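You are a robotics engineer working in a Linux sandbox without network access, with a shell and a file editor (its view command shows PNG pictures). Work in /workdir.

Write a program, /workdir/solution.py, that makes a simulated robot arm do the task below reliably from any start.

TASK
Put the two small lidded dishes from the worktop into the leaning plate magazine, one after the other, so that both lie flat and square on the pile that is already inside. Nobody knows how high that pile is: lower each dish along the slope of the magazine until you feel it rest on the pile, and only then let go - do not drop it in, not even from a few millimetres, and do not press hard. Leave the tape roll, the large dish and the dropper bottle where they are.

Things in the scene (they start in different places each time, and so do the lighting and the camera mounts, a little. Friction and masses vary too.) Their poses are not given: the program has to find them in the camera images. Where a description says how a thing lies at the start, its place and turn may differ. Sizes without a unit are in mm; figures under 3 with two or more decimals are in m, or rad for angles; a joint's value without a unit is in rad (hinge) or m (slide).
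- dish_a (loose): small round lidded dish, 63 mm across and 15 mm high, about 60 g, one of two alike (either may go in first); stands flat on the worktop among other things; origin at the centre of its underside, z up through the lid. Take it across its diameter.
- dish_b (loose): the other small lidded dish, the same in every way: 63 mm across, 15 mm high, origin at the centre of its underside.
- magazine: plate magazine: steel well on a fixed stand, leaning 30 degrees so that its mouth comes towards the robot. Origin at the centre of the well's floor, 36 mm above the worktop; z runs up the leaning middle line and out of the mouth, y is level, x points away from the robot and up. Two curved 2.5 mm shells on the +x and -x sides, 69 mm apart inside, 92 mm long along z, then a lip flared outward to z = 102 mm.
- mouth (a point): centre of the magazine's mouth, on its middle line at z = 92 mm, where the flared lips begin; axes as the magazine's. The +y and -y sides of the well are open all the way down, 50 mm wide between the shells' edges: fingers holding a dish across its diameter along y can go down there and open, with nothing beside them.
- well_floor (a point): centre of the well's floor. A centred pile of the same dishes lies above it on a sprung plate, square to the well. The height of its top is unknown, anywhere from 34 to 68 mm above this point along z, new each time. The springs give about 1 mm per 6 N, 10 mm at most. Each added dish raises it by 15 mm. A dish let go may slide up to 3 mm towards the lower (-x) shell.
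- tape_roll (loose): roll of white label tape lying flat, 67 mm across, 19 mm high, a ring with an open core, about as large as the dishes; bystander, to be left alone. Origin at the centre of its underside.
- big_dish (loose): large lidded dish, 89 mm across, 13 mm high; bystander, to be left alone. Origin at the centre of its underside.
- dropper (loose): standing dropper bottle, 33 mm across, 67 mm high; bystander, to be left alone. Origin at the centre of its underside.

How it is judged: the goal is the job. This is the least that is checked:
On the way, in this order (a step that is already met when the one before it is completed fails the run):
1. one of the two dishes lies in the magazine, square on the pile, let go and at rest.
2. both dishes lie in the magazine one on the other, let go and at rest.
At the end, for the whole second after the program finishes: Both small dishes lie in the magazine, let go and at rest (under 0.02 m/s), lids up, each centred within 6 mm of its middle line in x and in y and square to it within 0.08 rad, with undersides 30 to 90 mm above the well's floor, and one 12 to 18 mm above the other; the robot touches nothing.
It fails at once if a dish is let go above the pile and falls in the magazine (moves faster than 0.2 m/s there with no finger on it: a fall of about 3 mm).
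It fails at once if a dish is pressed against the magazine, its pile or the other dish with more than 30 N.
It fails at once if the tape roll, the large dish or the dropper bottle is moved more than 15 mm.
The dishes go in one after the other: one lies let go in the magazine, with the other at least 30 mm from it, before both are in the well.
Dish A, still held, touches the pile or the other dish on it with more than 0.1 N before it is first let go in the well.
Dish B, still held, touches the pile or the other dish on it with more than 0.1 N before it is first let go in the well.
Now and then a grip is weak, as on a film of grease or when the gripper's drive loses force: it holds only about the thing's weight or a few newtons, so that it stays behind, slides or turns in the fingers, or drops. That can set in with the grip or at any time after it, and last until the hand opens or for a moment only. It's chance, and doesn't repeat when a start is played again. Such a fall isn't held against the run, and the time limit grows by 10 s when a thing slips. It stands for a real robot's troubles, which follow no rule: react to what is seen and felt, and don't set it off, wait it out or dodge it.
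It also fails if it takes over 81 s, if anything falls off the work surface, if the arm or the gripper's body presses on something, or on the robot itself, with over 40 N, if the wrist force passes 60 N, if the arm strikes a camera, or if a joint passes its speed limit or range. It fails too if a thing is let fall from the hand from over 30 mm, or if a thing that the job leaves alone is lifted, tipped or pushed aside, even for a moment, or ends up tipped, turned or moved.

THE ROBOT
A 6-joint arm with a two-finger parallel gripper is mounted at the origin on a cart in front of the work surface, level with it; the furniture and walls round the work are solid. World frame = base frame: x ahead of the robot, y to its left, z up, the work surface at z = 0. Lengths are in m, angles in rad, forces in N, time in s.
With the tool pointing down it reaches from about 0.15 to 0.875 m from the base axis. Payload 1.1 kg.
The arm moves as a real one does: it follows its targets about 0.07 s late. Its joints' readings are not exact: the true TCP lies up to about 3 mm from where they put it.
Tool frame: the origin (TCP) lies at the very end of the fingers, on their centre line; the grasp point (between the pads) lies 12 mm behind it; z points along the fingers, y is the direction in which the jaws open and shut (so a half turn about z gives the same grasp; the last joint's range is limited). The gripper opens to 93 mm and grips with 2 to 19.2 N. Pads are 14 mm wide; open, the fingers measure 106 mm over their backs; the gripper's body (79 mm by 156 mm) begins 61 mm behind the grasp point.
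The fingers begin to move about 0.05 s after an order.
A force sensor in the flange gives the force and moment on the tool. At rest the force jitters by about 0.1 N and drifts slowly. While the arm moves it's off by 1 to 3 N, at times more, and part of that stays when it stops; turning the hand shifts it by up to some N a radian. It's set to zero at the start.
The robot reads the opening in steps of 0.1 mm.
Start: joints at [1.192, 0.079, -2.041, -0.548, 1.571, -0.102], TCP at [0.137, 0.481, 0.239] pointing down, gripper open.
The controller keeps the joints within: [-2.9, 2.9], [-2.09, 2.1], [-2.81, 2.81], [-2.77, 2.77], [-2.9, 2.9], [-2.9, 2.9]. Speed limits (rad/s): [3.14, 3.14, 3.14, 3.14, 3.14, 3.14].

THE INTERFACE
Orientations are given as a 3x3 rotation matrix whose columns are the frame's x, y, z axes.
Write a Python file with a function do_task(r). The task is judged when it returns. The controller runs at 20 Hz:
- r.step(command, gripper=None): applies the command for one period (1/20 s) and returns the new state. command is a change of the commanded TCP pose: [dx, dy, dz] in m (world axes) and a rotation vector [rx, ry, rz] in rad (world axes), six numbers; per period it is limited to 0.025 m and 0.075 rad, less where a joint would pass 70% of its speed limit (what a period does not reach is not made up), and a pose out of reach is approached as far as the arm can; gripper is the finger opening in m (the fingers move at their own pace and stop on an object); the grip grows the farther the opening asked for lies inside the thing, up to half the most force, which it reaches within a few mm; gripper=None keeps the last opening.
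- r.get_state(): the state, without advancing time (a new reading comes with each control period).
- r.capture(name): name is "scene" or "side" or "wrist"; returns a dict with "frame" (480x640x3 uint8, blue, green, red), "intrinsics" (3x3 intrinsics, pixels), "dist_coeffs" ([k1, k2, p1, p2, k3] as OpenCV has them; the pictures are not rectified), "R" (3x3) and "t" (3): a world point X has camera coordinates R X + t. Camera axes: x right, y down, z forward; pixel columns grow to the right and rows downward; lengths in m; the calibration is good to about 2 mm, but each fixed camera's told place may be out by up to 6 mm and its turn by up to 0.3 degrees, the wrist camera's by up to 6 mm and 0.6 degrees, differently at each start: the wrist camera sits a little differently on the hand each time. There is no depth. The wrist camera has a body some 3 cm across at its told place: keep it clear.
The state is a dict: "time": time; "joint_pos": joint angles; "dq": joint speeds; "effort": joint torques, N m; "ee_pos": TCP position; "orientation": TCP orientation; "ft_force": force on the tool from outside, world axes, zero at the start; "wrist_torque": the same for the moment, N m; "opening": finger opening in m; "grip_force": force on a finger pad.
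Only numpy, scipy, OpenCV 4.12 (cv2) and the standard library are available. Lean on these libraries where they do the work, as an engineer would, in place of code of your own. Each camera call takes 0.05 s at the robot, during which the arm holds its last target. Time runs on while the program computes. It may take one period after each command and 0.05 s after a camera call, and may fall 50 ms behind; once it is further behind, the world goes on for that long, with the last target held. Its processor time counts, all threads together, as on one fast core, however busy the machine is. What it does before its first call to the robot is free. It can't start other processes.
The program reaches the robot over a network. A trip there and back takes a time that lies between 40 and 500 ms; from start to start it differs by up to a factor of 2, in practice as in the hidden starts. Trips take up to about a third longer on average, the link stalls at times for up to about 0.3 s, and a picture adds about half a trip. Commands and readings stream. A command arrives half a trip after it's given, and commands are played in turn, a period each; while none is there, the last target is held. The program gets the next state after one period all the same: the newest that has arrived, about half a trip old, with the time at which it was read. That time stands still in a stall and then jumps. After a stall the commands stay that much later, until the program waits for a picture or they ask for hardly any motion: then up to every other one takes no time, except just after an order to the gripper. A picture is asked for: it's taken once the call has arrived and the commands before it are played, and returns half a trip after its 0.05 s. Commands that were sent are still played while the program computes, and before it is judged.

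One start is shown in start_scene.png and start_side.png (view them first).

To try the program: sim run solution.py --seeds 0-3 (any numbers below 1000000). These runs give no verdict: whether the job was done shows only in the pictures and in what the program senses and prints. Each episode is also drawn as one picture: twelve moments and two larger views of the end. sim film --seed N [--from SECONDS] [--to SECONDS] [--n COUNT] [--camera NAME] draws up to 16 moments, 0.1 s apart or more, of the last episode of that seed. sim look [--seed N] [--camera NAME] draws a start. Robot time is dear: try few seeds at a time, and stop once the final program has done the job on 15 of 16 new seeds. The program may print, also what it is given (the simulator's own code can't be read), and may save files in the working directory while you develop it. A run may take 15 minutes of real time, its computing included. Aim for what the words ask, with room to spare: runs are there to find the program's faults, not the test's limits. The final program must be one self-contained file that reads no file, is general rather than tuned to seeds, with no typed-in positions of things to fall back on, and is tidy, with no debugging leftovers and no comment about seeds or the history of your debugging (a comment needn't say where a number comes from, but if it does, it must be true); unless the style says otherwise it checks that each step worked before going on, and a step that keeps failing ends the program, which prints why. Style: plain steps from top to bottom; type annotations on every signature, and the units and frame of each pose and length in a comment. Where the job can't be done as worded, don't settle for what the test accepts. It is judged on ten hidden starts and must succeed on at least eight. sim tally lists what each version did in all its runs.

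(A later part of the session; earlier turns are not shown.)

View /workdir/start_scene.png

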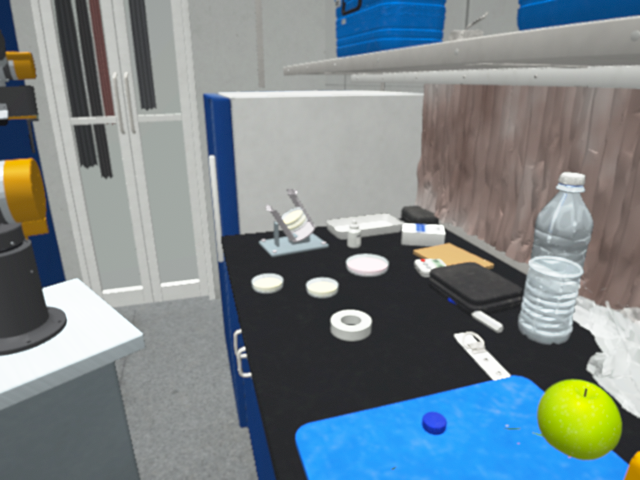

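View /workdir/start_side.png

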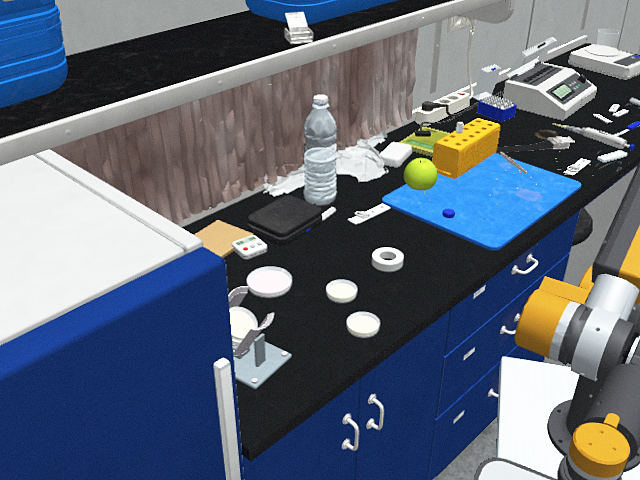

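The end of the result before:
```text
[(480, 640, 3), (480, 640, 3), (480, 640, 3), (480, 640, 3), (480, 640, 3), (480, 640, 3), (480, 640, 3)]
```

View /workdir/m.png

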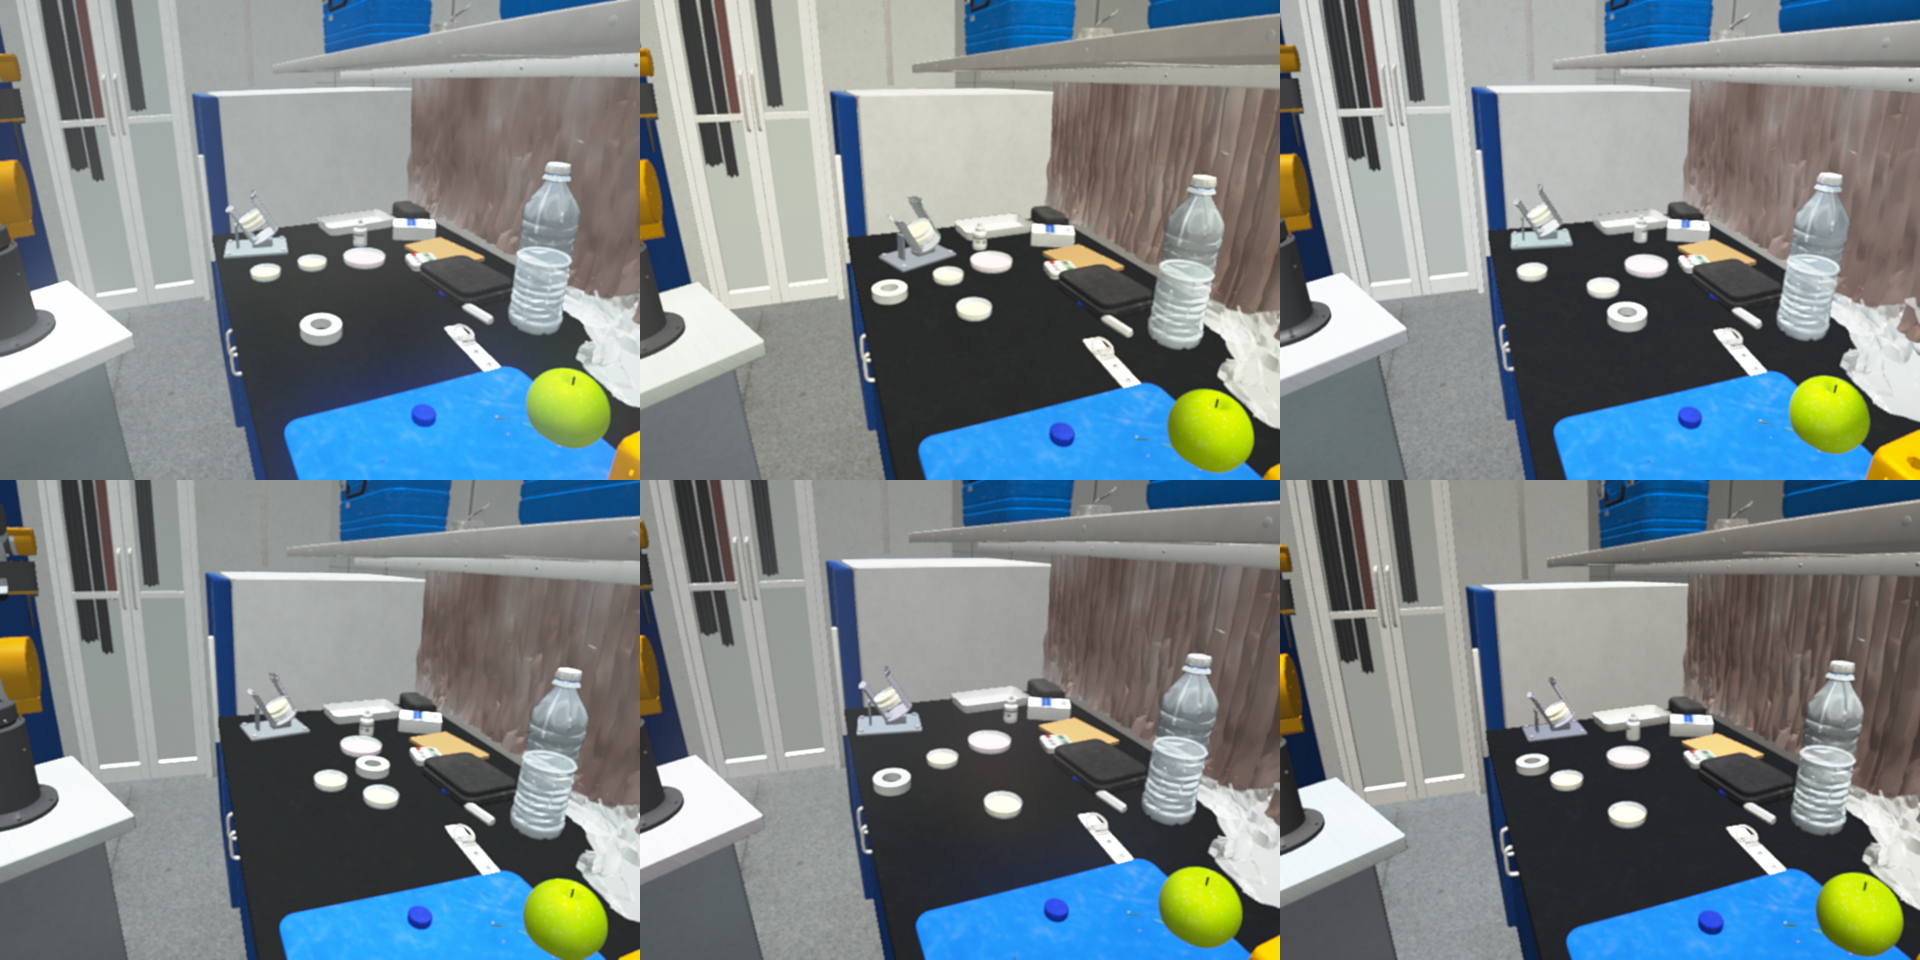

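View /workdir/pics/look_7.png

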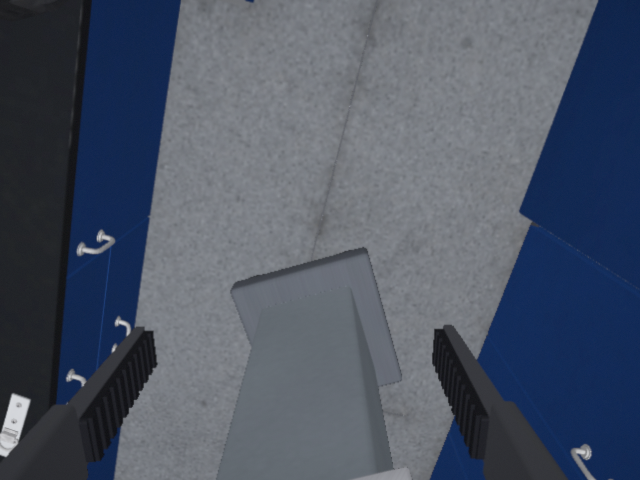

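```bash
cd /workdir; mkdir -p d; cat > p0.py <<'E'
import numpy as np, pickle
def do_task(r):
    np.set_printoptions(precision=4,suppress=True)
    s=r.get_state(); print(s)
    o={'s':s}
    for n in ('scene','side','wrist'):
        c=r.capture(n); o[n]=c
        print(n,c['intrinsics'],c['dist_coeffs'],c['R'],-np.array(c['R']).T@c['t'], r.get_state()['time'])
    R=np.array(s['orientation']);print(R.T@np.array(c['R']).T, R.T@(-np.array(c['R']).T@c['t']-s['ee_pos']))
    pickle.dump(o,open('d/p0.pkl','wb'))
E
sim run p0.py --seeds 0
```

```text
seed 0: ran (1.96 s)
  peaks (forces smoothed over 0.04 s; joint_speed as a share of its limit): {'wrist_N': 0.02, 'joint_speed': 0.0}
  printed:
    {'time': 0.0, 'joint_pos': array([ 1.1917,  0.0792, -2.0405, -0.5476,  1.5708, -0.1023]), 'dq': array([ 0.0011, -0.0007, -0.0016, -0.0011, -0.0018, -0.0002]), 'effort': array([ 0.0128, -9.8448,  9.5147, -1.6732, -0.0014,  0.0062]), 'ee_pos': array([0.1366, 0.4808, 0.2381]), 'orientation': array([[ 0.2733,  0.9619, -0.0005],
           [ 0.9619, -0.2733, -0.0013],
           [-0.0014, -0.0001, -1.    ]]), 'ft_force': array([0., 0., 0.]), 'wrist_torque': array([-0.0001, -0.0009,  0.0005]), 'grip_force': 0.0, 'opening': 0.09306}
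    scene [[436.5228   0.     319.1261]
     [  0.     436.5228 235.6451]
     [  0.       0.       1.    ]] [-0.0537  0.      0.      0.      0.    ] [[ 0.6772 -0.7351 -0.0308]
     [-0.2675 -0.207  -0.9411]
     [ 0.6855  0.6455 -0.3368]] [-0.0896 -0.8211  0.3909] 0.1583
    side [[694.6755   0.     305.9238]
     [  0.     694.6755 251.7954]
     [  0.       0.       1.    ]] [-0.0542  0.      0.      0.      0.    ] [[-0.9682 -0.2498 -0.0118]
     [-0.1275  0.5336 -0.8361]
     [ 0.2151 -0.808  -0.5485]] [0.2338 0.8268 0.8234] 0.3667
    wrist [[470.4986   0.     323.7566]
     [  0.     470.4986 236.244 ]
     [  0.       0.       1.    ]] [-0.0145  0.      0.      0.      0.    ] [[ 0.962  -0.273   0.0002]
     [-0.2605 -0.9179  0.2994]
     [-0.0816 -0.288  -0.9541]] [0.1697 0.5542 0.3799] 0.5917
    [[ 0.0003 -0.9545 -0.2981]
     [ 1.      0.0002  0.0004]
     [-0.0003 -0.2981  0.9545]] [ 0.0795  0.0118 -0.1419]
1 run
```

```bash
cd /workdir; cat > u.py <<'E'
import numpy as np, cv2, pickle
np.set_printoptions(precision=4,suppress=True,linewidth=150)
def back(c,uv,z=0):
    p=cv2.undistortPoints(np.array(uv,float).reshape(-1,1,2),c['intrinsics'],c['dist_coeffs']).reshape(-1,2)
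    d=np.c_[p,np.ones(len(p))]@c['R']; o=-c['R'].T@c['t']
    return o+d*((z-o[2])/d[:,2:])
def proj(c,X):
    return cv2.projectPoints(np.array(X,float).reshape(-1,3),cv2.Rodrigues(c['R'])[0],c['t'],c['intrinsics'],c['dist_coeffs'])[0].reshape(-1,2)
def top(c,z=0,x=(0.2,0.95),y=(-0.5,0.5),s=0.001):
    X,Y=np.meshgrid(np.arange(x[1],x[0],-s),np.arange(y[1],y[0],-s),indexing='ij')
    uv=proj(c,np.stack([X,Y,X*0+z],-1)).reshape(*X.shape,2).astype('f4')
    return cv2.remap(c['frame'],uv,None,cv2.INTER_LINEAR)
E
python3 -c "
from u import *
o=pickle.load(open('d/p0.pkl','rb'));c=o['scene']
print(back(c,[[256,247],[265,274],[312,264],[321,332],[364,260],[360,245],[215,236],[400,220],[250,420]]))
for z in (.3,.35,.4):print(z,back(c,[[217,95]],z))
cv2.imwrite('m.png',np.hstack([top(o['scene']),top(o['side'])]))
"
```

View /workdir/m.png

```text
[[ 0.5463 -0.0032  0.    ]
 [ 0.4537 -0.1454  0.    ]
 [ 0.5567 -0.1875  0.    ]
 [ 0.3615 -0.3933  0.    ]
 [ 0.6476 -0.2649  0.    ]
 [ 0.7177 -0.1994  0.    ]
 [ 0.5298  0.1513  0.    ]
 [ 0.9498 -0.167   0.    ]
 [ 0.1569 -0.4615  0.    ]]
0.3 [[2.2642 2.5845 0.3   ]]
0.35 [[0.9699 0.7119 0.35  ]]
0.4 [[-0.3244 -1.1607  0.4   ]]
```

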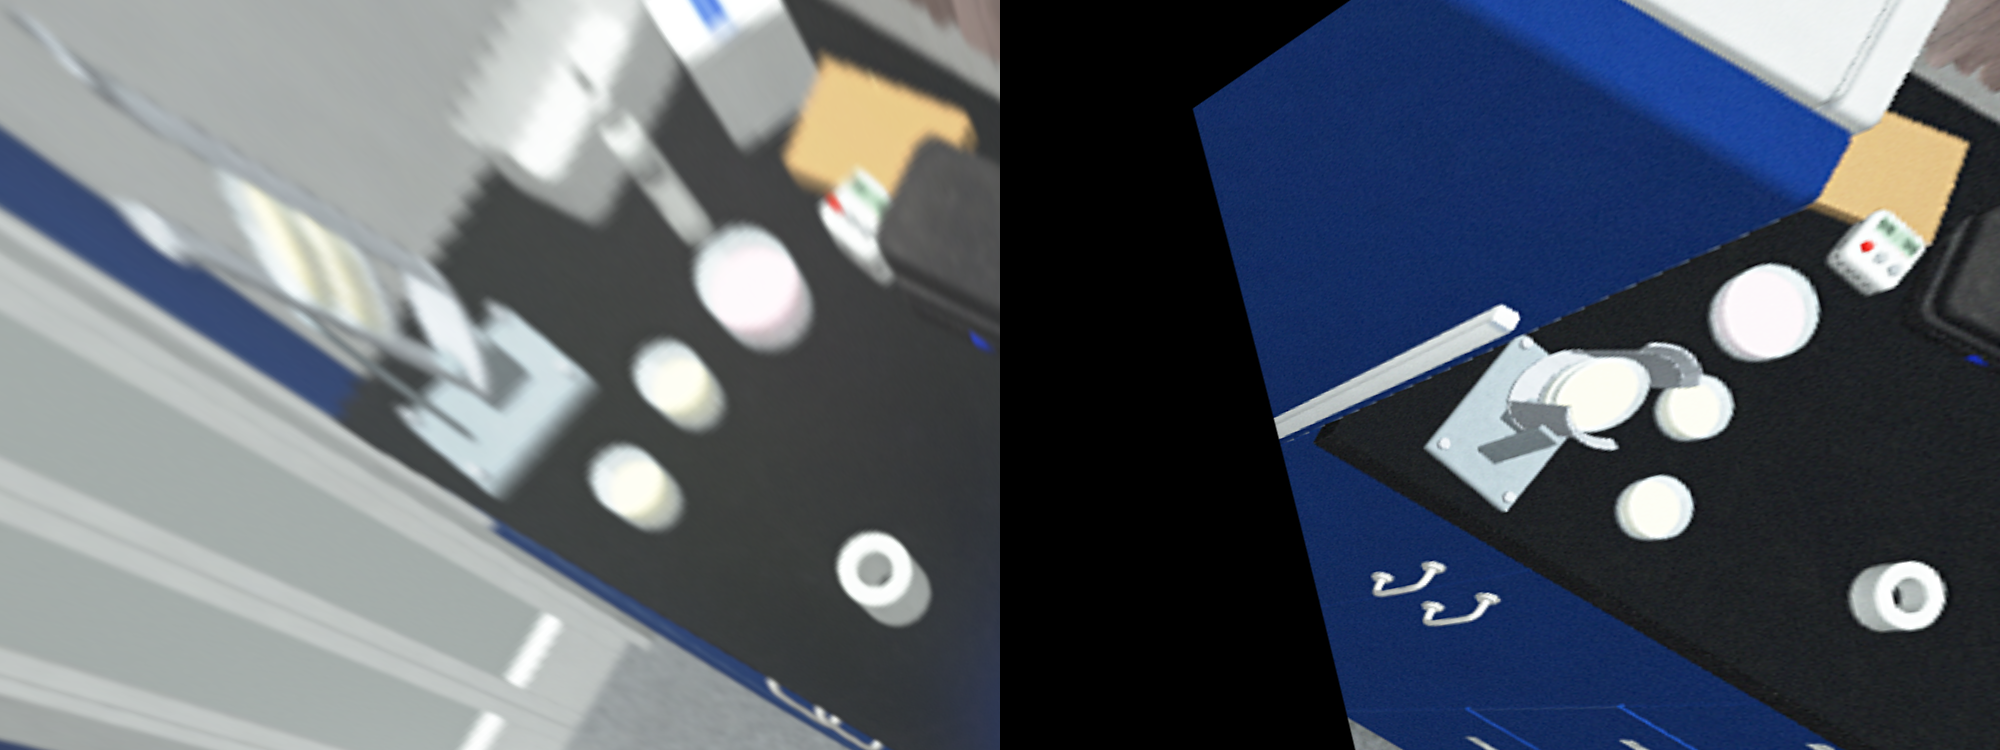

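```bash
cd /workdir; python3 -c "
from u import *
o=pickle.load(open('d/p0.pkl','rb'))
cv2.imwrite('m.png',cv2.resize(np.hstack([o['scene']['frame'],o['side']['frame']]),None,fx=1.5,fy=1.5,interpolation=cv2.INTER_CUBIC))
"
```

View /workdir/m.png

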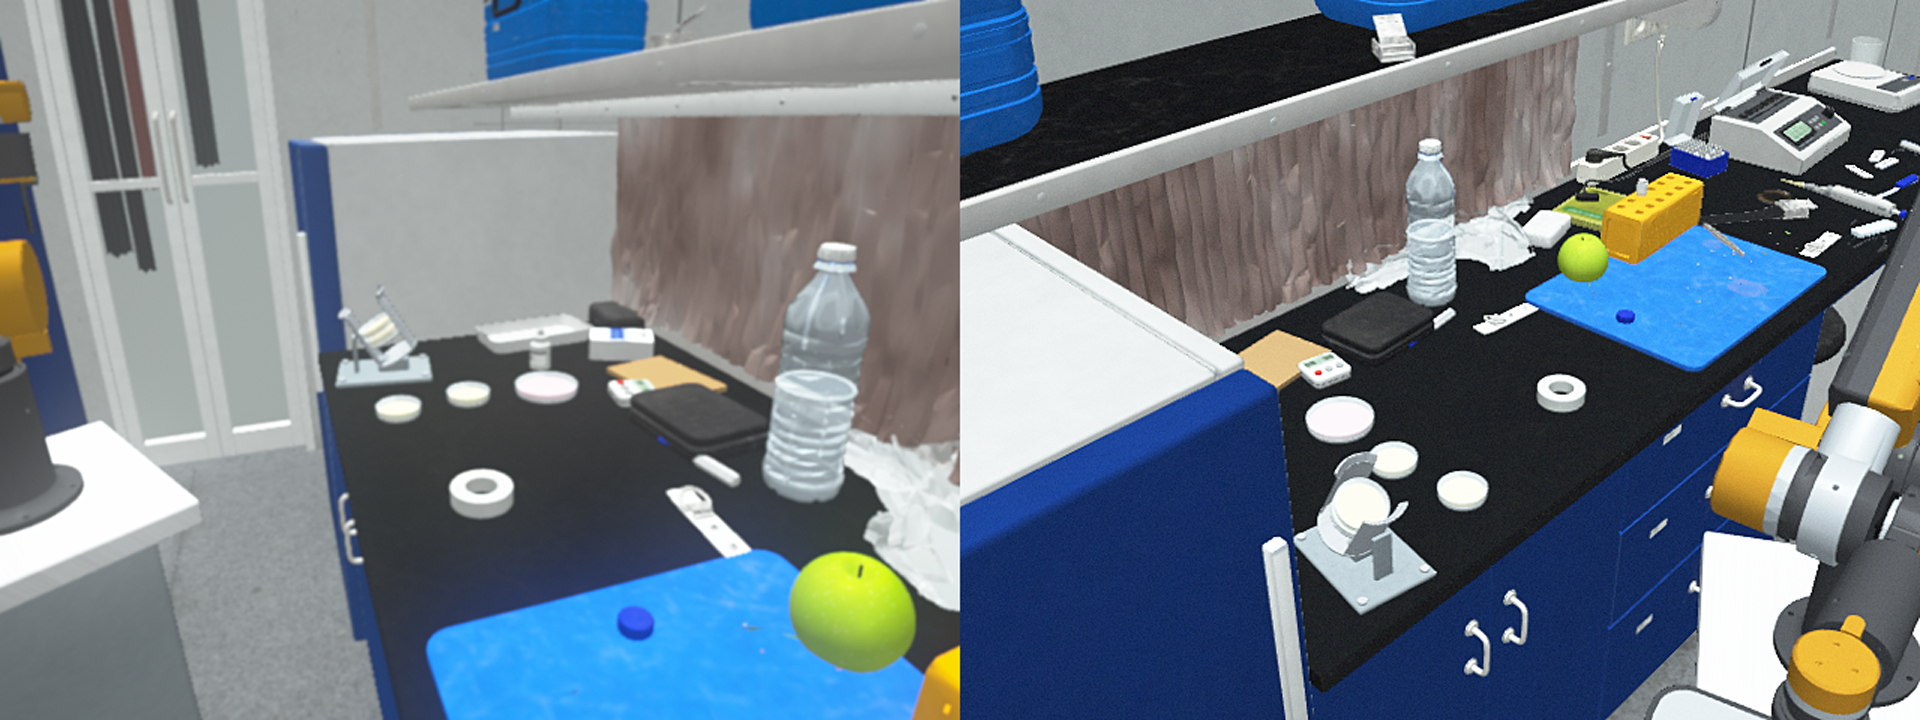

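```bash
cd /workdir; python3 -c "
from u import *
o=pickle.load(open('d/p0.pkl','rb'));a,b=o['scene'],o['side']
def ray(c,uv):
    p=cv2.undistortPoints(np.array(uv,float).reshape(-1,1,2)/1.5,c['intrinsics'],c['dist_coeffs']).reshape(-1,2)
    d=np.c_[p,np.ones(len(p))]@c['R']; return -c['R'].T@c['t'],d/np.linalg.norm(d,axis=1)[:,None]
o1,d1=ray(a,[[412,100],[960,35]]);o2,d2=ray(b,[[0,220],[690,10]])
n1=np.cross(*d1);n2=np.cross(*d2)
for y in (0.2,0,-.2,-.4,-.6):print(np.linalg.solve([n1,n2,[0,1,0]],[n1@o1,n2@o2,y]))
def tri(p,q):
    A=0;B=0
    for c,uv in((a,p),(b,q)):
        o,d=ray(c,uv);M=np.eye(3)-d.T@d;A=A+M;B=B+M@o
    return np.linalg.solve(A,B)
print(tri([299,143],[318,390]),tri([301,233],[314,543]))
print(back(b,np.array([[358,680],[865,285]])/1.5))
"
```

```text
[0.9033 0.2    0.4412]
[0.7853 0.     0.4386]
[ 0.6674 -0.2     0.436 ]
[ 0.5494 -0.4     0.4334]
[ 0.4315 -0.6     0.4308]
[0.5335 0.1688 0.3577] [0.5385 0.1983 0.2092]
[[ 0.517   0.173   0.    ]
 [-0.0318 -0.8166  0.    ]]
```

```bash
cd /workdir; cat > p1.py <<'E'
import numpy as np, pickle, time
from scipy.spatial.transform import Rotation as Rot
def ori(yaw,lean):
    return Rot.from_euler('ZY',[yaw,-lean]).as_matrix()@np.diag([1,-1,-1.])
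def do_task(r):
    s=r.get_state(); P=np.array(s['ee_pos']);R=np.array(s['orientation']);log=[];pics=[]
    def step(c,g=None):
        s=r.step(c,g);log.append((P.copy(),R.copy(),s));return s
    def move(p,Rn,v=0.25):
        nonlocal P,R
        d=np.array(p)-P;w=Rot.from_matrix(Rn@R.T).as_rotvec()
        n=int(max(np.linalg.norm(d)/v,np.linalg.norm(w)/0.75,0.6)*20)
        t=np.linspace(0,1,n+1);t=(1-np.cos(np.pi*t))/2
        for k in np.diff(t):
            P=P+d*k;R=Rot.from_rotvec(w*k).as_matrix()@R
            step(np.r_[d*k,w*k])
    def snap(names=('wrist',)):
        for i in range(8):step(np.zeros(6))
        for n in names:
            c=r.capture(n);s=r.get_state();c['s']=s;c['name']=n;pics.append(c)
        print(round(s['time'],2),np.round(1e3*(s['ee_pos']-P),2),np.round(Rot.from_matrix(s['orientation']@R.T).as_rotvec(),4),s['ft_force'].round(2),s['joint_pos'].round(2))
    a=np.radians(-30.5)
    snap(('scene','side','wrist'))
    move([.33,0,.25],ori(-0.2,.3))
    move([.42,-.17,.25],ori(a,.3));snap()
    move([.50,0,.17],ori(a,.3));snap(('wrist','scene','side'))
    move([.46,.02,.2],ori(a,.52));snap()
    move([.47,-.08,.15],ori(.3,.6));snap()
    move([.445,-.155,.10],ori(a,0));snap()
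    move([.445,-.155,.05],ori(a,0));snap(('wrist','scene'))
    for g in(.063,.03,0):
        for i in range(12):step(np.zeros(6),g)
        snap()
    pickle.dump((log,pics),open('d/p1.pkl','wb'))
E
sim run p1.py --seeds 0; python3 -c "
from u import *
log,p=pickle.load(open('d/p1.pkl','rb'))
f=[c['frame'] for c in p[3:]]+[p[2]['frame']]
cv2.imwrite('m.png',np.vstack([np.hstack(f[i:i+3]) for i in (0,3,6,9)]))"
```

View /workdir/m.png

```text
seed 0: ran (17.89 s)
  peaks (forces smoothed over 0.04 s; joint_speed as a share of its limit): {'wrist_N': 1.14, 'joint_speed': 0.52}
  printed:
    1.03 [0.   0.01 0.02] [ 0. -0. -0.] [ 0.08 -0.04  0.09] [ 1.19  0.08 -2.04 -0.55  1.57 -0.1 ]
    4.49 [-0.15  0.21  0.25] [-0.0006 -0.0009 -0.0002] [ 3.07 -5.85  0.6 ] [-0.49 -0.1  -2.35 -0.98  1.56  0.04]
    6.35 [0.16 0.08 0.63] [-0.0009 -0.0017 -0.0003] [ 3.3  -6.14  1.16] [-0.05  0.22 -2.3  -1.21  1.43  0.47]
    7.58 [ 0.2  -0.11  0.5 ] [-0.0008 -0.0014 -0.0007] [ 3.69 -5.94  1.91] [ 0.05  0.14 -2.47 -1.48  1.29  0.52]
    9.33 [0.05 0.55 0.48] [ 0.0002 -0.0015  0.0006] [ 2.34 -2.74  2.83] [-0.44  0.37 -2.5  -1.77  1.96 -0.64]
    11.34 [-0.01  0.32  0.39] [-0.0008 -0.0011  0.0002] [ 2.9  -5.95 -0.83] [-0.44  0.31 -2.27 -1.01  1.57  0.09]
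    12.81 [0.03 0.08 0.38] [-0.0008 -0.0011 -0.0002] [ 3.69 -5.46 -0.06] [-0.44  0.46 -2.28 -1.17  1.57  0.09]
    14.04 [0.05 0.05 0.43] [-0.001  -0.0012 -0.0002] [ 3.35 -5.91 -0.08] [-0.44  0.46 -2.28 -1.17  1.57  0.09]
    15.28 [0.05 0.05 0.44] [-0.001  -0.0013 -0.0002] [ 3.47 -6.07 -0.05] [-0.44  0.46 -2.28 -1.17  1.57  0.09]
    16.53 [0.04 0.05 0.43] [-0.001  -0.0013 -0.0002] [ 3.12 -6.21  0.08] [-0.44  0.46 -2.28 -1.17  1.57  0.09]
seed 0 drawn, picture: /workdir/pics/film_2_0.png
1 run
```

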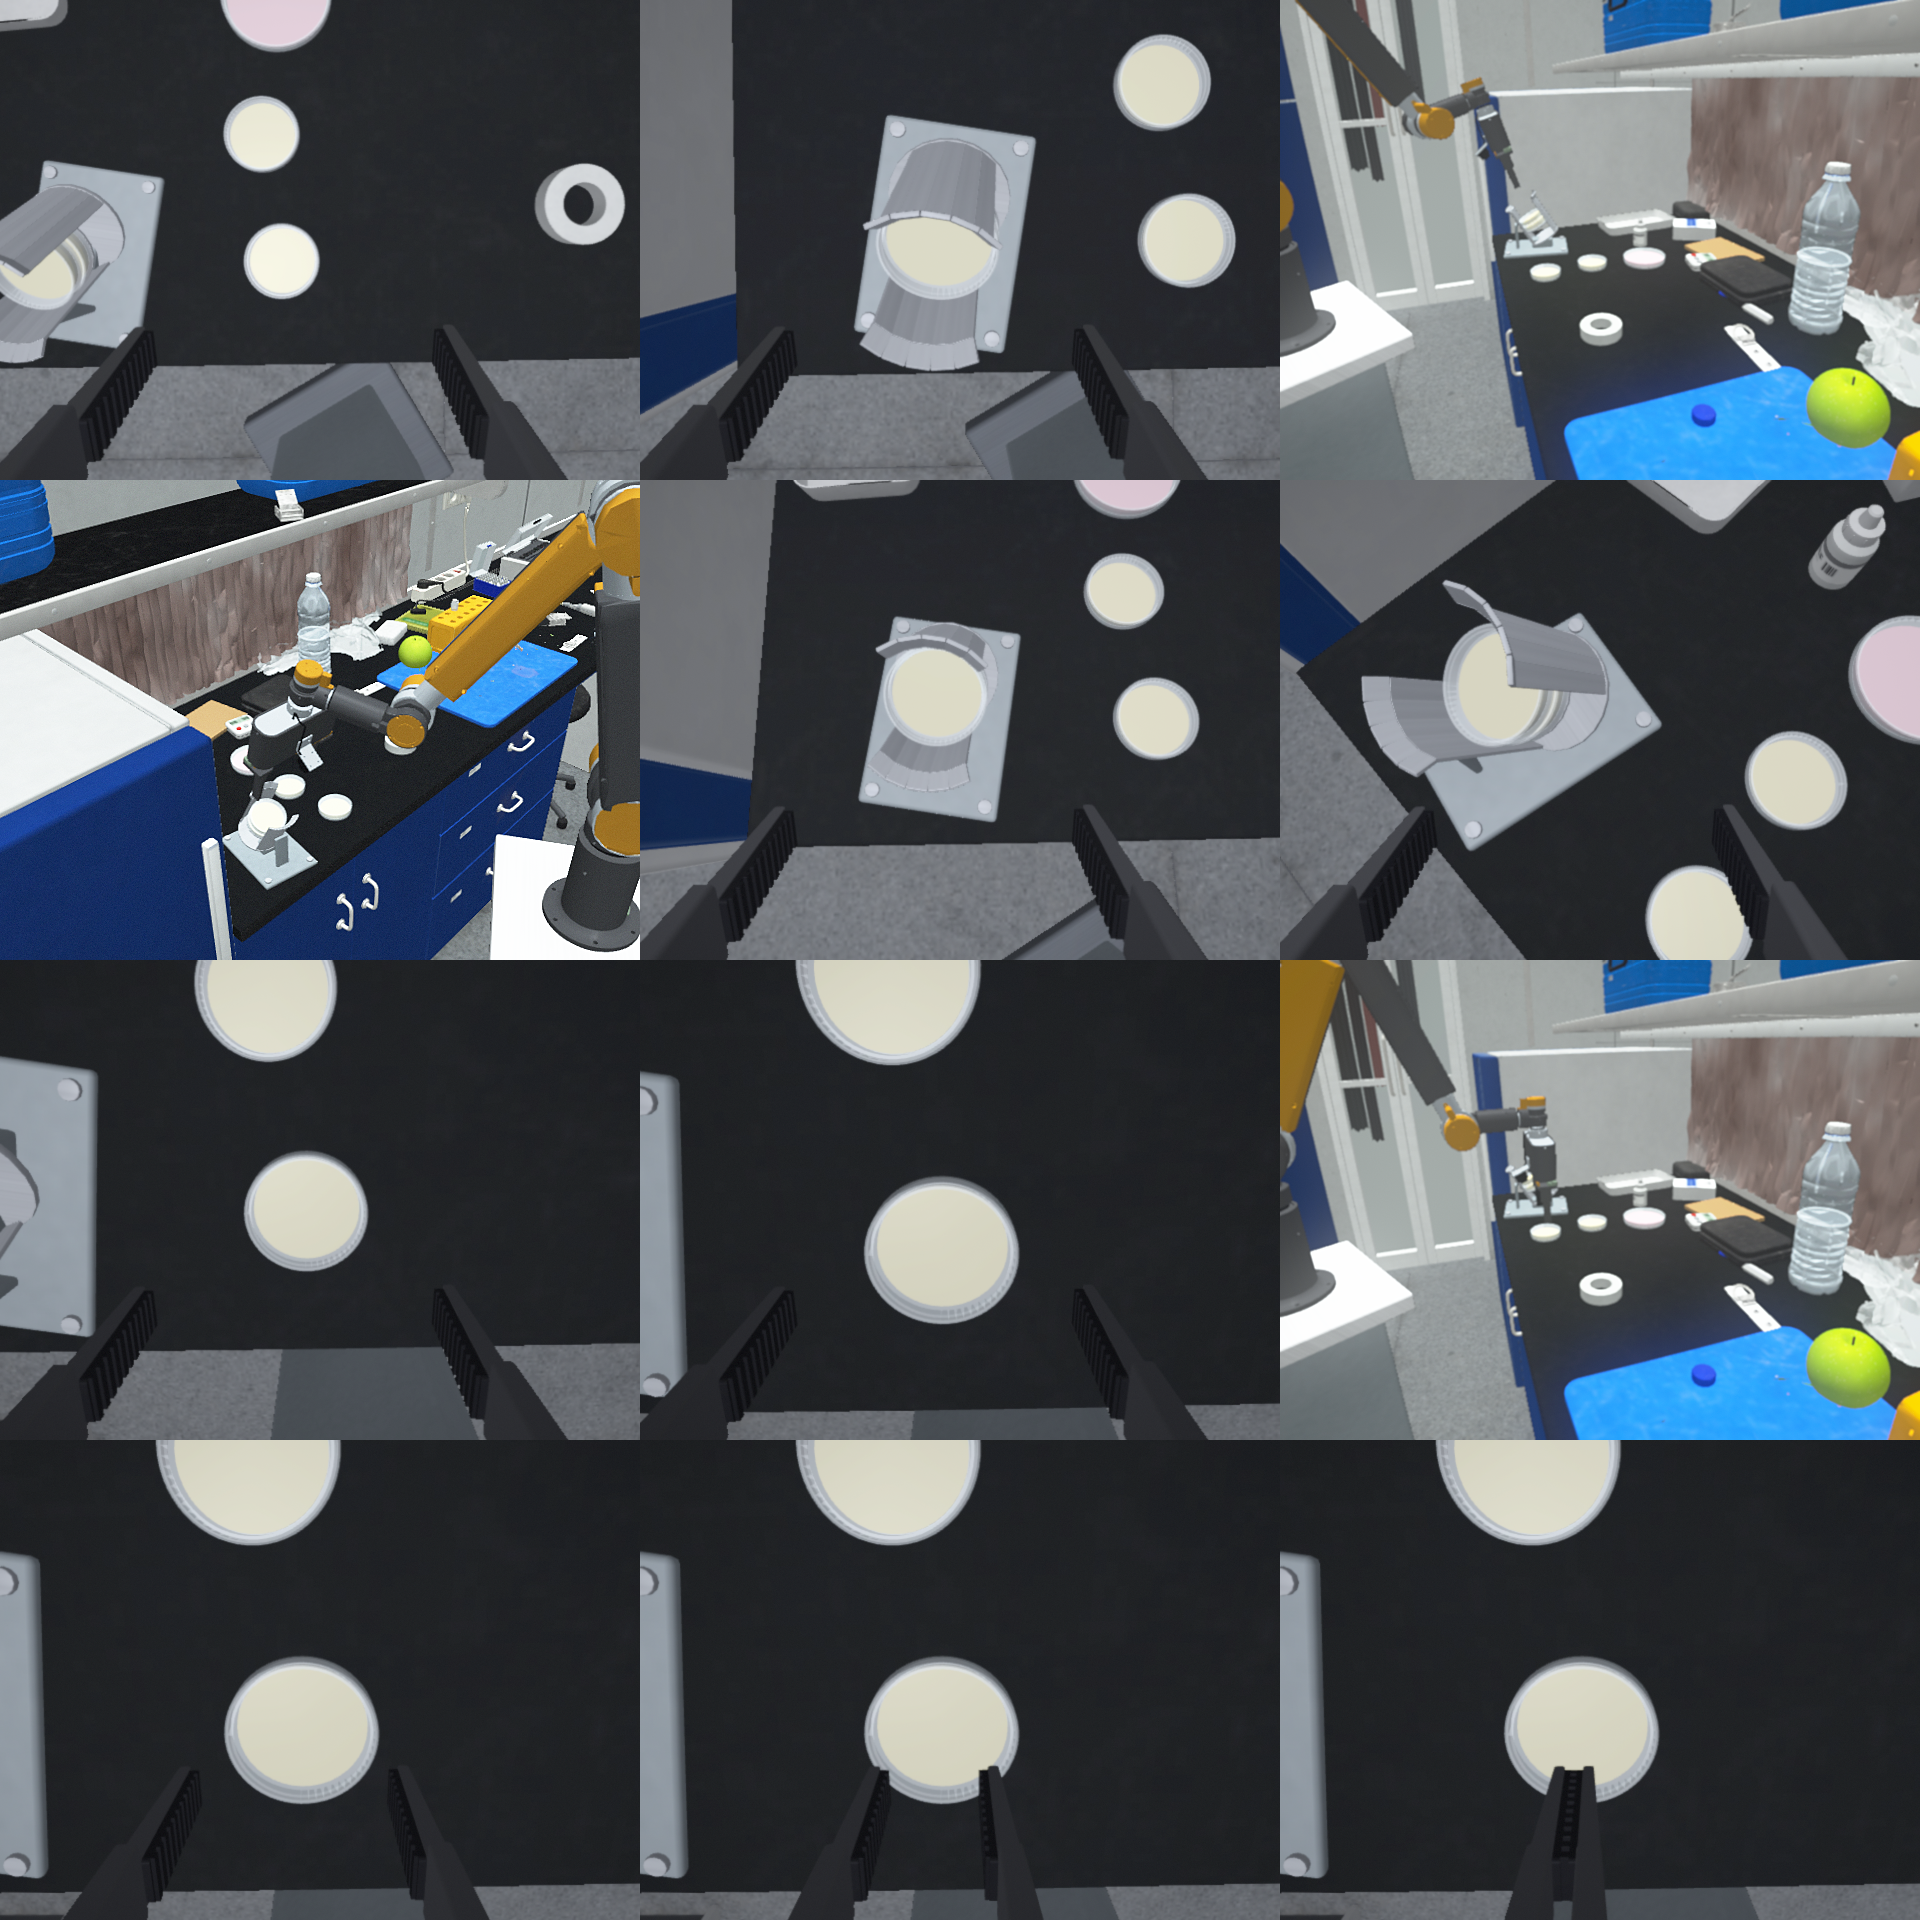

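```bash
cd /workdir; python3 -c "
from u import *
log,p=pickle.load(open('d/p1.pkl','rb'))
def z(i,x,y,w,h,s,g=1): return cv2.resize((255*(p[i]['frame'][y:y+h,x:x+w]/255)**g).astype('u1'),None,fx=s,fy=s,interpolation=cv2.INTER_CUBIC)
cv2.imwrite('m.png',np.hstack([z(4,200,100,210,280,4),z(7,200,100,210,280,4)]))
cv2.imwrite('m2.png',np.hstack([z(8,60,90,340,300,3),z(10,210,170,180,180,5)]))
def zz(i,x): return np.clip(z(i,x,310,100,150,5).astype(int)*3,0,255).astype('u1')
cv2.imwrite('m3.png',np.hstack([zz(2,70),zz(2,420),zz(10,70),zz(14,250)]))
"
```

View /workdir/m.png

View /workdir/m2.png

View /workdir/m3.png

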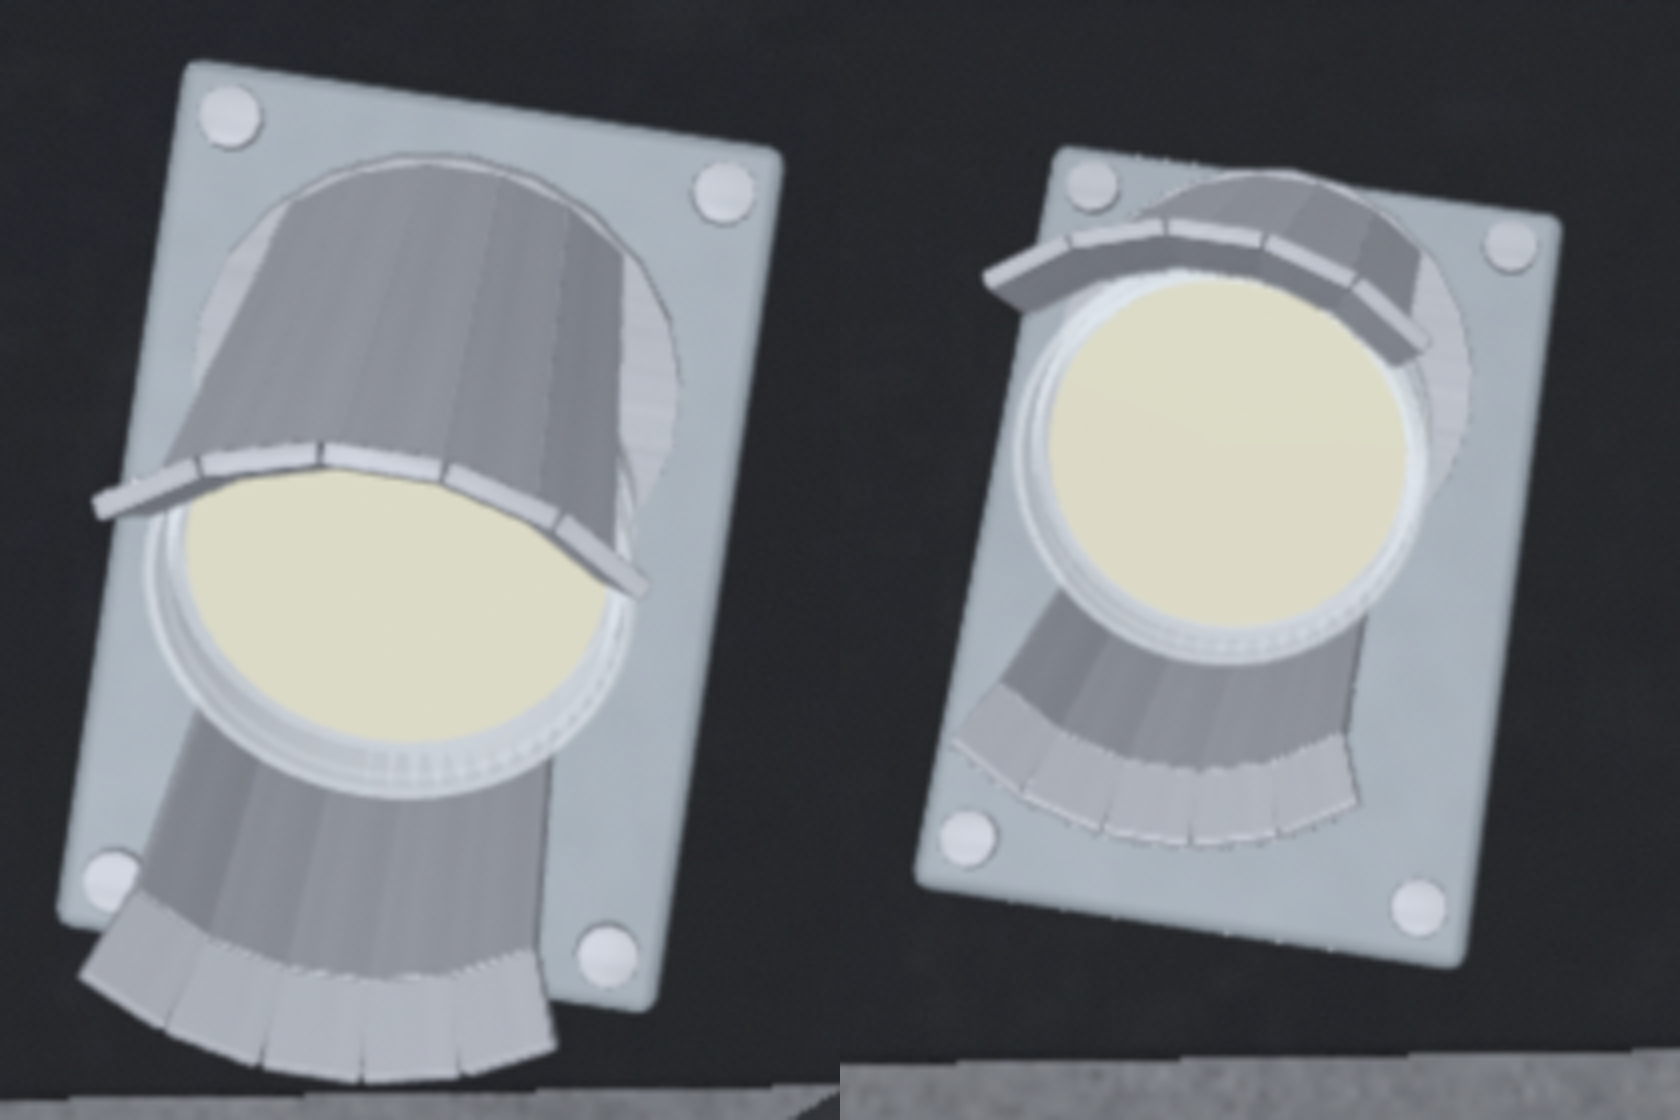

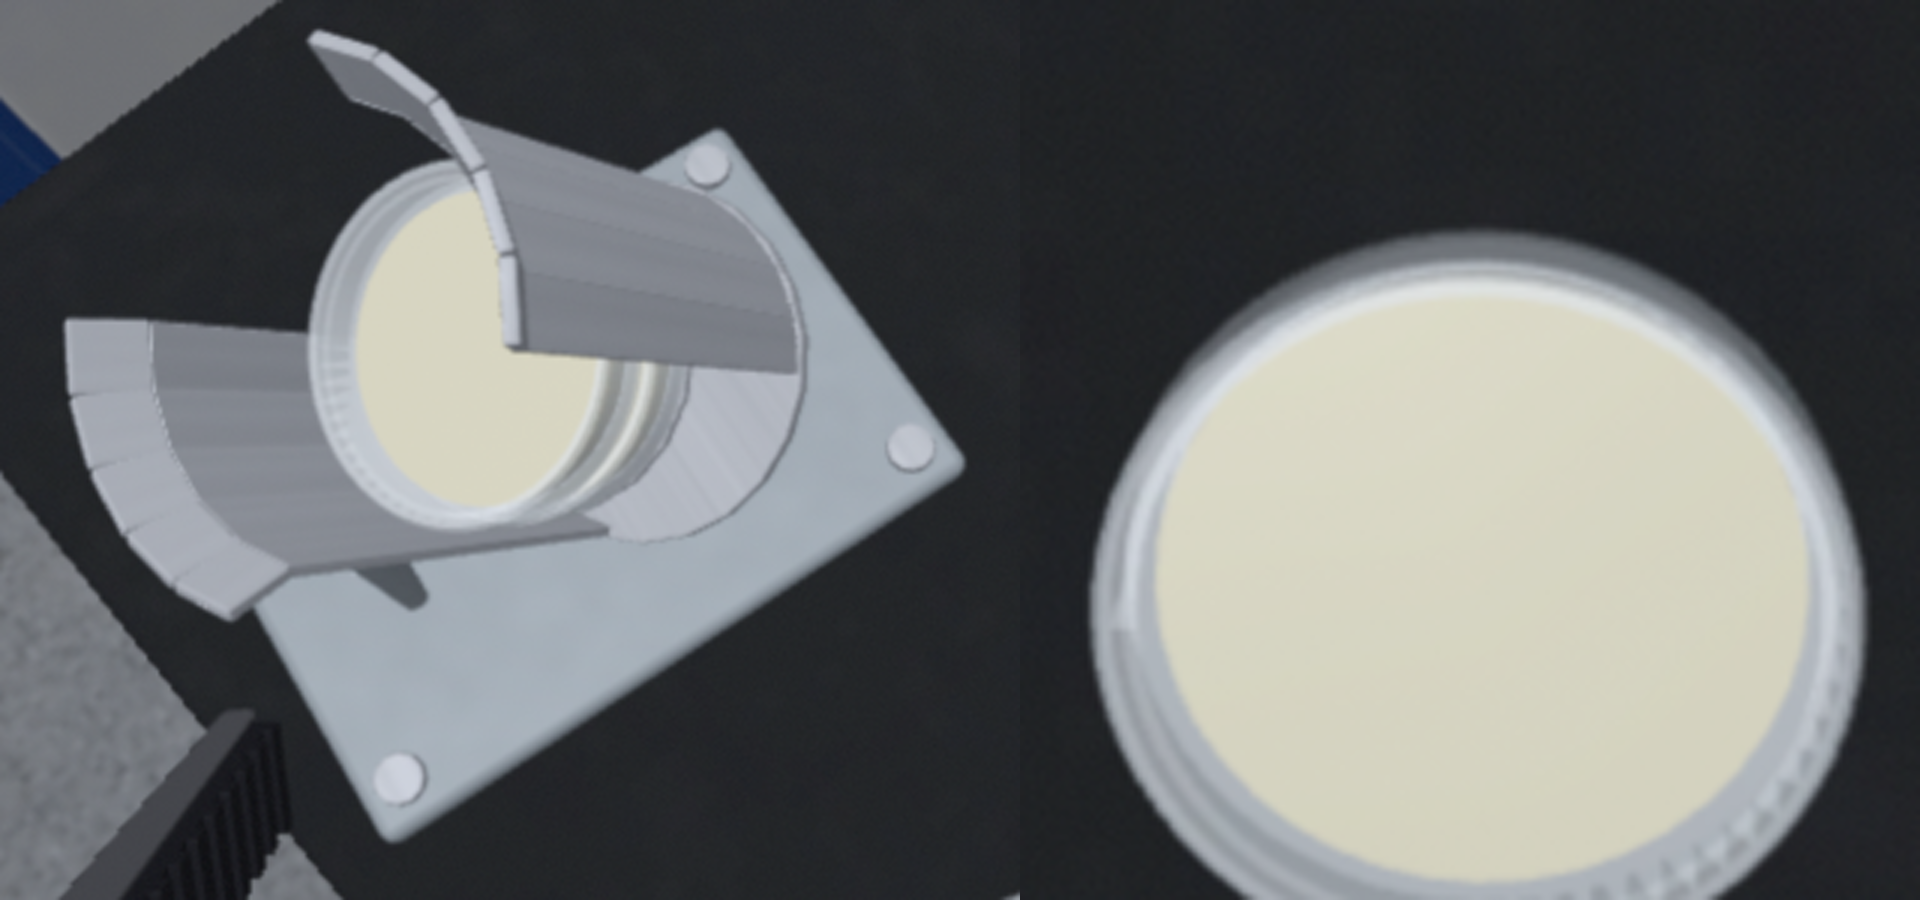

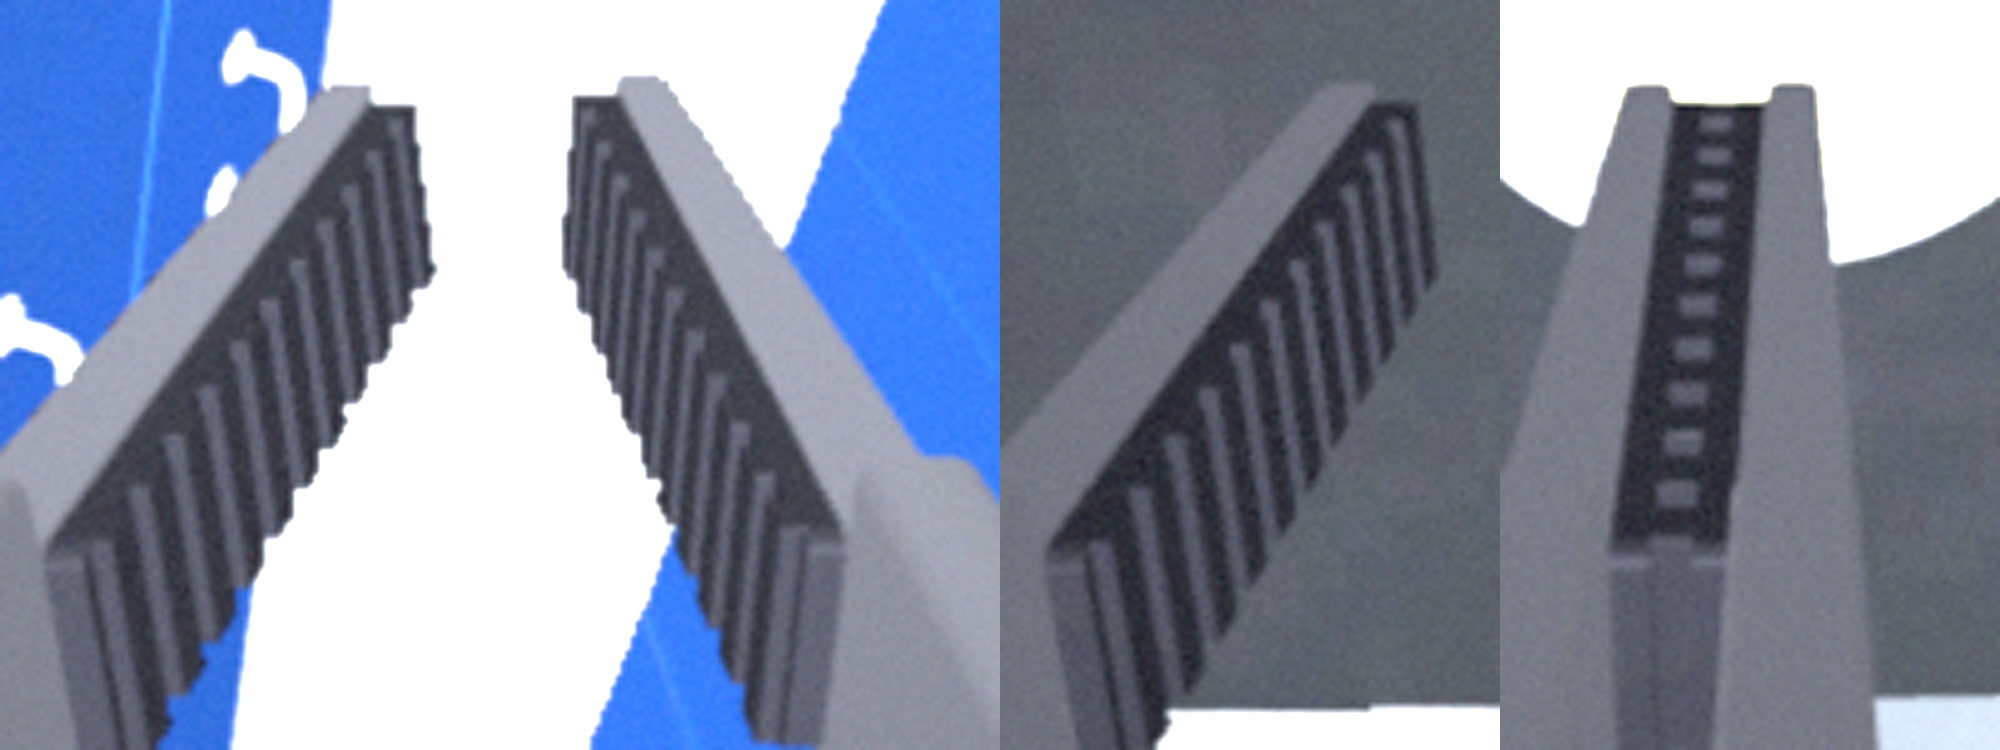

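```bash
cd /workdir; cat > b.py <<'E'
from u import *
from scipy.optimize import least_squares
from scipy.spatial.transform import Rotation as Rot
log,p=pickle.load(open('d/p1.pkl','rb'))
for c in p:
    if c['name']=='wrist':
        s=c['s'];R=s['orientation'];print(R.T@(-c['R'].T@c['t']-s['ee_pos'])*1e3,Rot.from_matrix(R.T@c['R'].T).as_rotvec())
N=None
obs={4:(200,100,4,0,[(230,116),(724,192),(607,955),N,(140,888),(533,947),(81,973),(165,1028),(261,1064),(362,1080),(460,1074),(555,1046),(97,509),(199,467),(321,454),(445,473),(560,522),(646,591)]),
7:(200,100,4,840,[(1092,185),(1510,245),(1418,907),(968,838),(1001,682),(1342,735),(952,739),(1022,793),(1103,828),(1191,842),(1279,832),(1357,801),(987,280),(1070,241),(1167,226),(1265,241),(1356,284),(1427,349)]),
8:(60,90,3,0,[(707,165),(910,447),(399,777),N,(151,322),(287,568),(67,320),(72,397),(91,468),(126,533),(175,584),(231,614),(312,39),(380,56),(436,101),(480,169),(508,255),(513,346)])}
def cam(c,h):
    D=Rot.from_rotvec(h[:3]).as_matrix();return dict(c,R=D@c['R'],t=D@c['t']+h[3:6])
from scipy.ndimage import map_coordinates as mc
def agar(c,uv):
    f=c['frame'].astype('f4');y=cv2.GaussianBlur((f[...,1]+f[...,2])/2-f[...,0],(0,0),.7)
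    th=(y[uv[1],uv[0]]-8)/2
    Y=cv2.resize(y,None,fx=4,fy=4)
    n,l=cv2.connectedComponents((Y>th).astype('u1'));m=(l==l[uv[1]*4,uv[0]*4]).astype('u1')
    k=cv2.findContours(m,0,1)[0][0][:,0];k=k[::len(k)//30];return (k+.5)/4-.5
ag=[(3,0,(281,260)),(3,1,(261,133)),(4,0,(545,240)),(4,1,(520,82)),(7,0,(515,238)),(7,1,(483,112)),(8,1,(515,300)),(9,0,(306,250)),(10,0,(302,288))]
ag=[(i,k,agar(p[i],uv)) for i,k,uv in ag]
def res(x):
    X=x[12:].reshape(-1,3);o=[x[:3]/.02,x[3:6]/.01]
    for i,(x0,y0,s,off,L) in obs.items():
        uv=proj(cam(p[i],x),X)
        for q,l in zip(uv,L):
            if l:o.append(q-((np.array(l)-[off,0]+.5)/s-.5+[x0,y0]))
    for i,k,uv in ag:
        W=back(cam(p[i],x),uv,x[10]);o.append((np.linalg.norm(W[:,:2]-x[6+2*k:8+2*k],axis=1)-x[11])*1000)
    return np.concatenate(o)
x0=np.r_[np.zeros(6),.445,-.155,.54,-.19,.005,.027,np.tile([.55,0,.05],18)]
r=least_squares(res,x0,x_scale=.001);x=r.x
print(np.sqrt(np.mean(r.fun**2)),x[:6],x[6:12])
X=x[12:].reshape(-1,3);d=X[0]+X[1]-X[2]-X[3];yaw=np.arctan2(d[1],d[0]);print(yaw,X[:4].mean(0))
L=(X-X[:4].mean(0)*[1,1,0])@Rot.from_euler('z',yaw).as_matrix();print(L*1e3)
M=L@Rot.from_euler('y',-np.pi/6).as_matrix();c0=np.array([M[6:,0].mean(),0,M[4:6,2].mean()-.092]);print((M-c0)*1e3, Rot.from_euler('y',-np.pi/6).apply(c0))
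np.save('d/h.npy',x[:6])
E
python3 b.py; for s in 6 7 8 9 10 11 12 13 14 15 16 17; do sim look --seed $s; done >/dev/null;  for s in 1 2 3 4 5 6; do sim look --seed $s --camera wrist; done; ls pics
```

```text
[  79.4802   11.8358 -141.8514] [-0.2379 -0.2373  1.5575]
[  79.4879   11.9079 -141.8353] [-0.2379 -0.2373  1.5576]
[  79.4523   11.7817 -141.8601] [-0.2378 -0.2373  1.5573]
[  79.5878   11.8801 -141.8729] [-0.2377 -0.2372  1.5577]
[  79.4654   11.7858 -141.9444] [-0.2379 -0.2371  1.5574]
[  79.4773   11.83   -141.9264] [-0.2377 -0.2372  1.5574]
[  79.4915   11.831  -141.6726] [-0.2381 -0.2375  1.5574]
[  79.4783   11.832  -141.853 ] [-0.2379 -0.2373  1.5574]
[  79.4774   11.8341 -141.8481] [-0.2379 -0.2373  1.5574]
[  79.4793   11.8327 -141.8528] [-0.2379 -0.2373  1.5574]
0.3706097285663808 [ 0.0008 -0.0055 -0.006   0.002   0.0039  0.0006] [ 0.4462 -0.1577  0.5468 -0.1982  0.0083  0.0272]
0.692041023090232 [-4.081  -3.9265 30.2176]
[[  6101.2101      7.8191     11.8599]
 [  6018.1828     -7.8191     12.5426]
 [  5993.77      120.3329     11.9941]
 [-18113.1629   -120.3329 120834.1619]
 [  6061.7972    114.3738    104.0614]
 [  6014.7221    105.5803    104.3314]
 [  6064.0755    124.5815    109.9955]
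 [  6052.9193    128.1511    107.0705]
 [  6040.9053    128.7194    106.1295]
 [  6028.9319    126.5097    105.9514]
 [  6018.1214    121.4619    107.0484]
 [  6009.2978    113.9723    110.5247]
 [  6074.1495     71.1477    141.3573]
 [  6065.5665     63.4645    144.1845]
 [  6054.3934     58.3897    146.515 ]
 [  6042.361      56.1972    146.664 ]
 [  6030.1681     56.9566    144.7294]
 [  6019.5242     60.6635    140.8963]]
[[    -5.4949      7.8191    -19.441 ]
 [   -77.0573     -7.8191     22.6639]
 [   -98.4737    120.3329     34.3952]
 [ 39435.3939   -120.3329 116722.9284]
 [     6.4732    114.3738     80.1143]
 [   -34.1599    105.5803    103.8857]
 [    11.4134    124.5815     84.1142]
 [     0.2893    128.1511     87.1592]
 [   -10.5856    128.7194     92.3513]
 [   -21.0439    126.5097     98.1837]
 [   -29.8576    121.4619    104.539 ]
 [   -35.7609    113.9723    111.9614]
 [    35.8186     71.1477    106.2373]
 [    29.7992     63.4645    112.9772]
 [    21.2882     58.3897    120.5821]
 [    10.9423     56.1972    126.7273]
 [    -0.5844     56.9566    131.1484]
 [   -11.7188     60.6635    133.1507]] [6.0962 0.     0.0314]
picture: /workdir/pics/look_20.png
picture: /workdir/pics/look_21.png
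picture: /workdir/pics/look_22.png
picture: /workdir/pics/look_23.png
picture: /workdir/pics/look_24.png
picture: /workdir/pics/look_25.png
film_2_0.png
look_1.png
look_10.png
look_11.png
look_12.png
look_13.png
look_14.png
look_15.png
look_16.png
look_17.png
look_18.png
look_19.png
look_2.png
look_20.png
look_21.png
look_22.png
look_23.png
look_24.png
look_25.png
look_3.png
look_4.png
look_5.png
look_6.png
look_7.png
look_8.png
look_9.png
```

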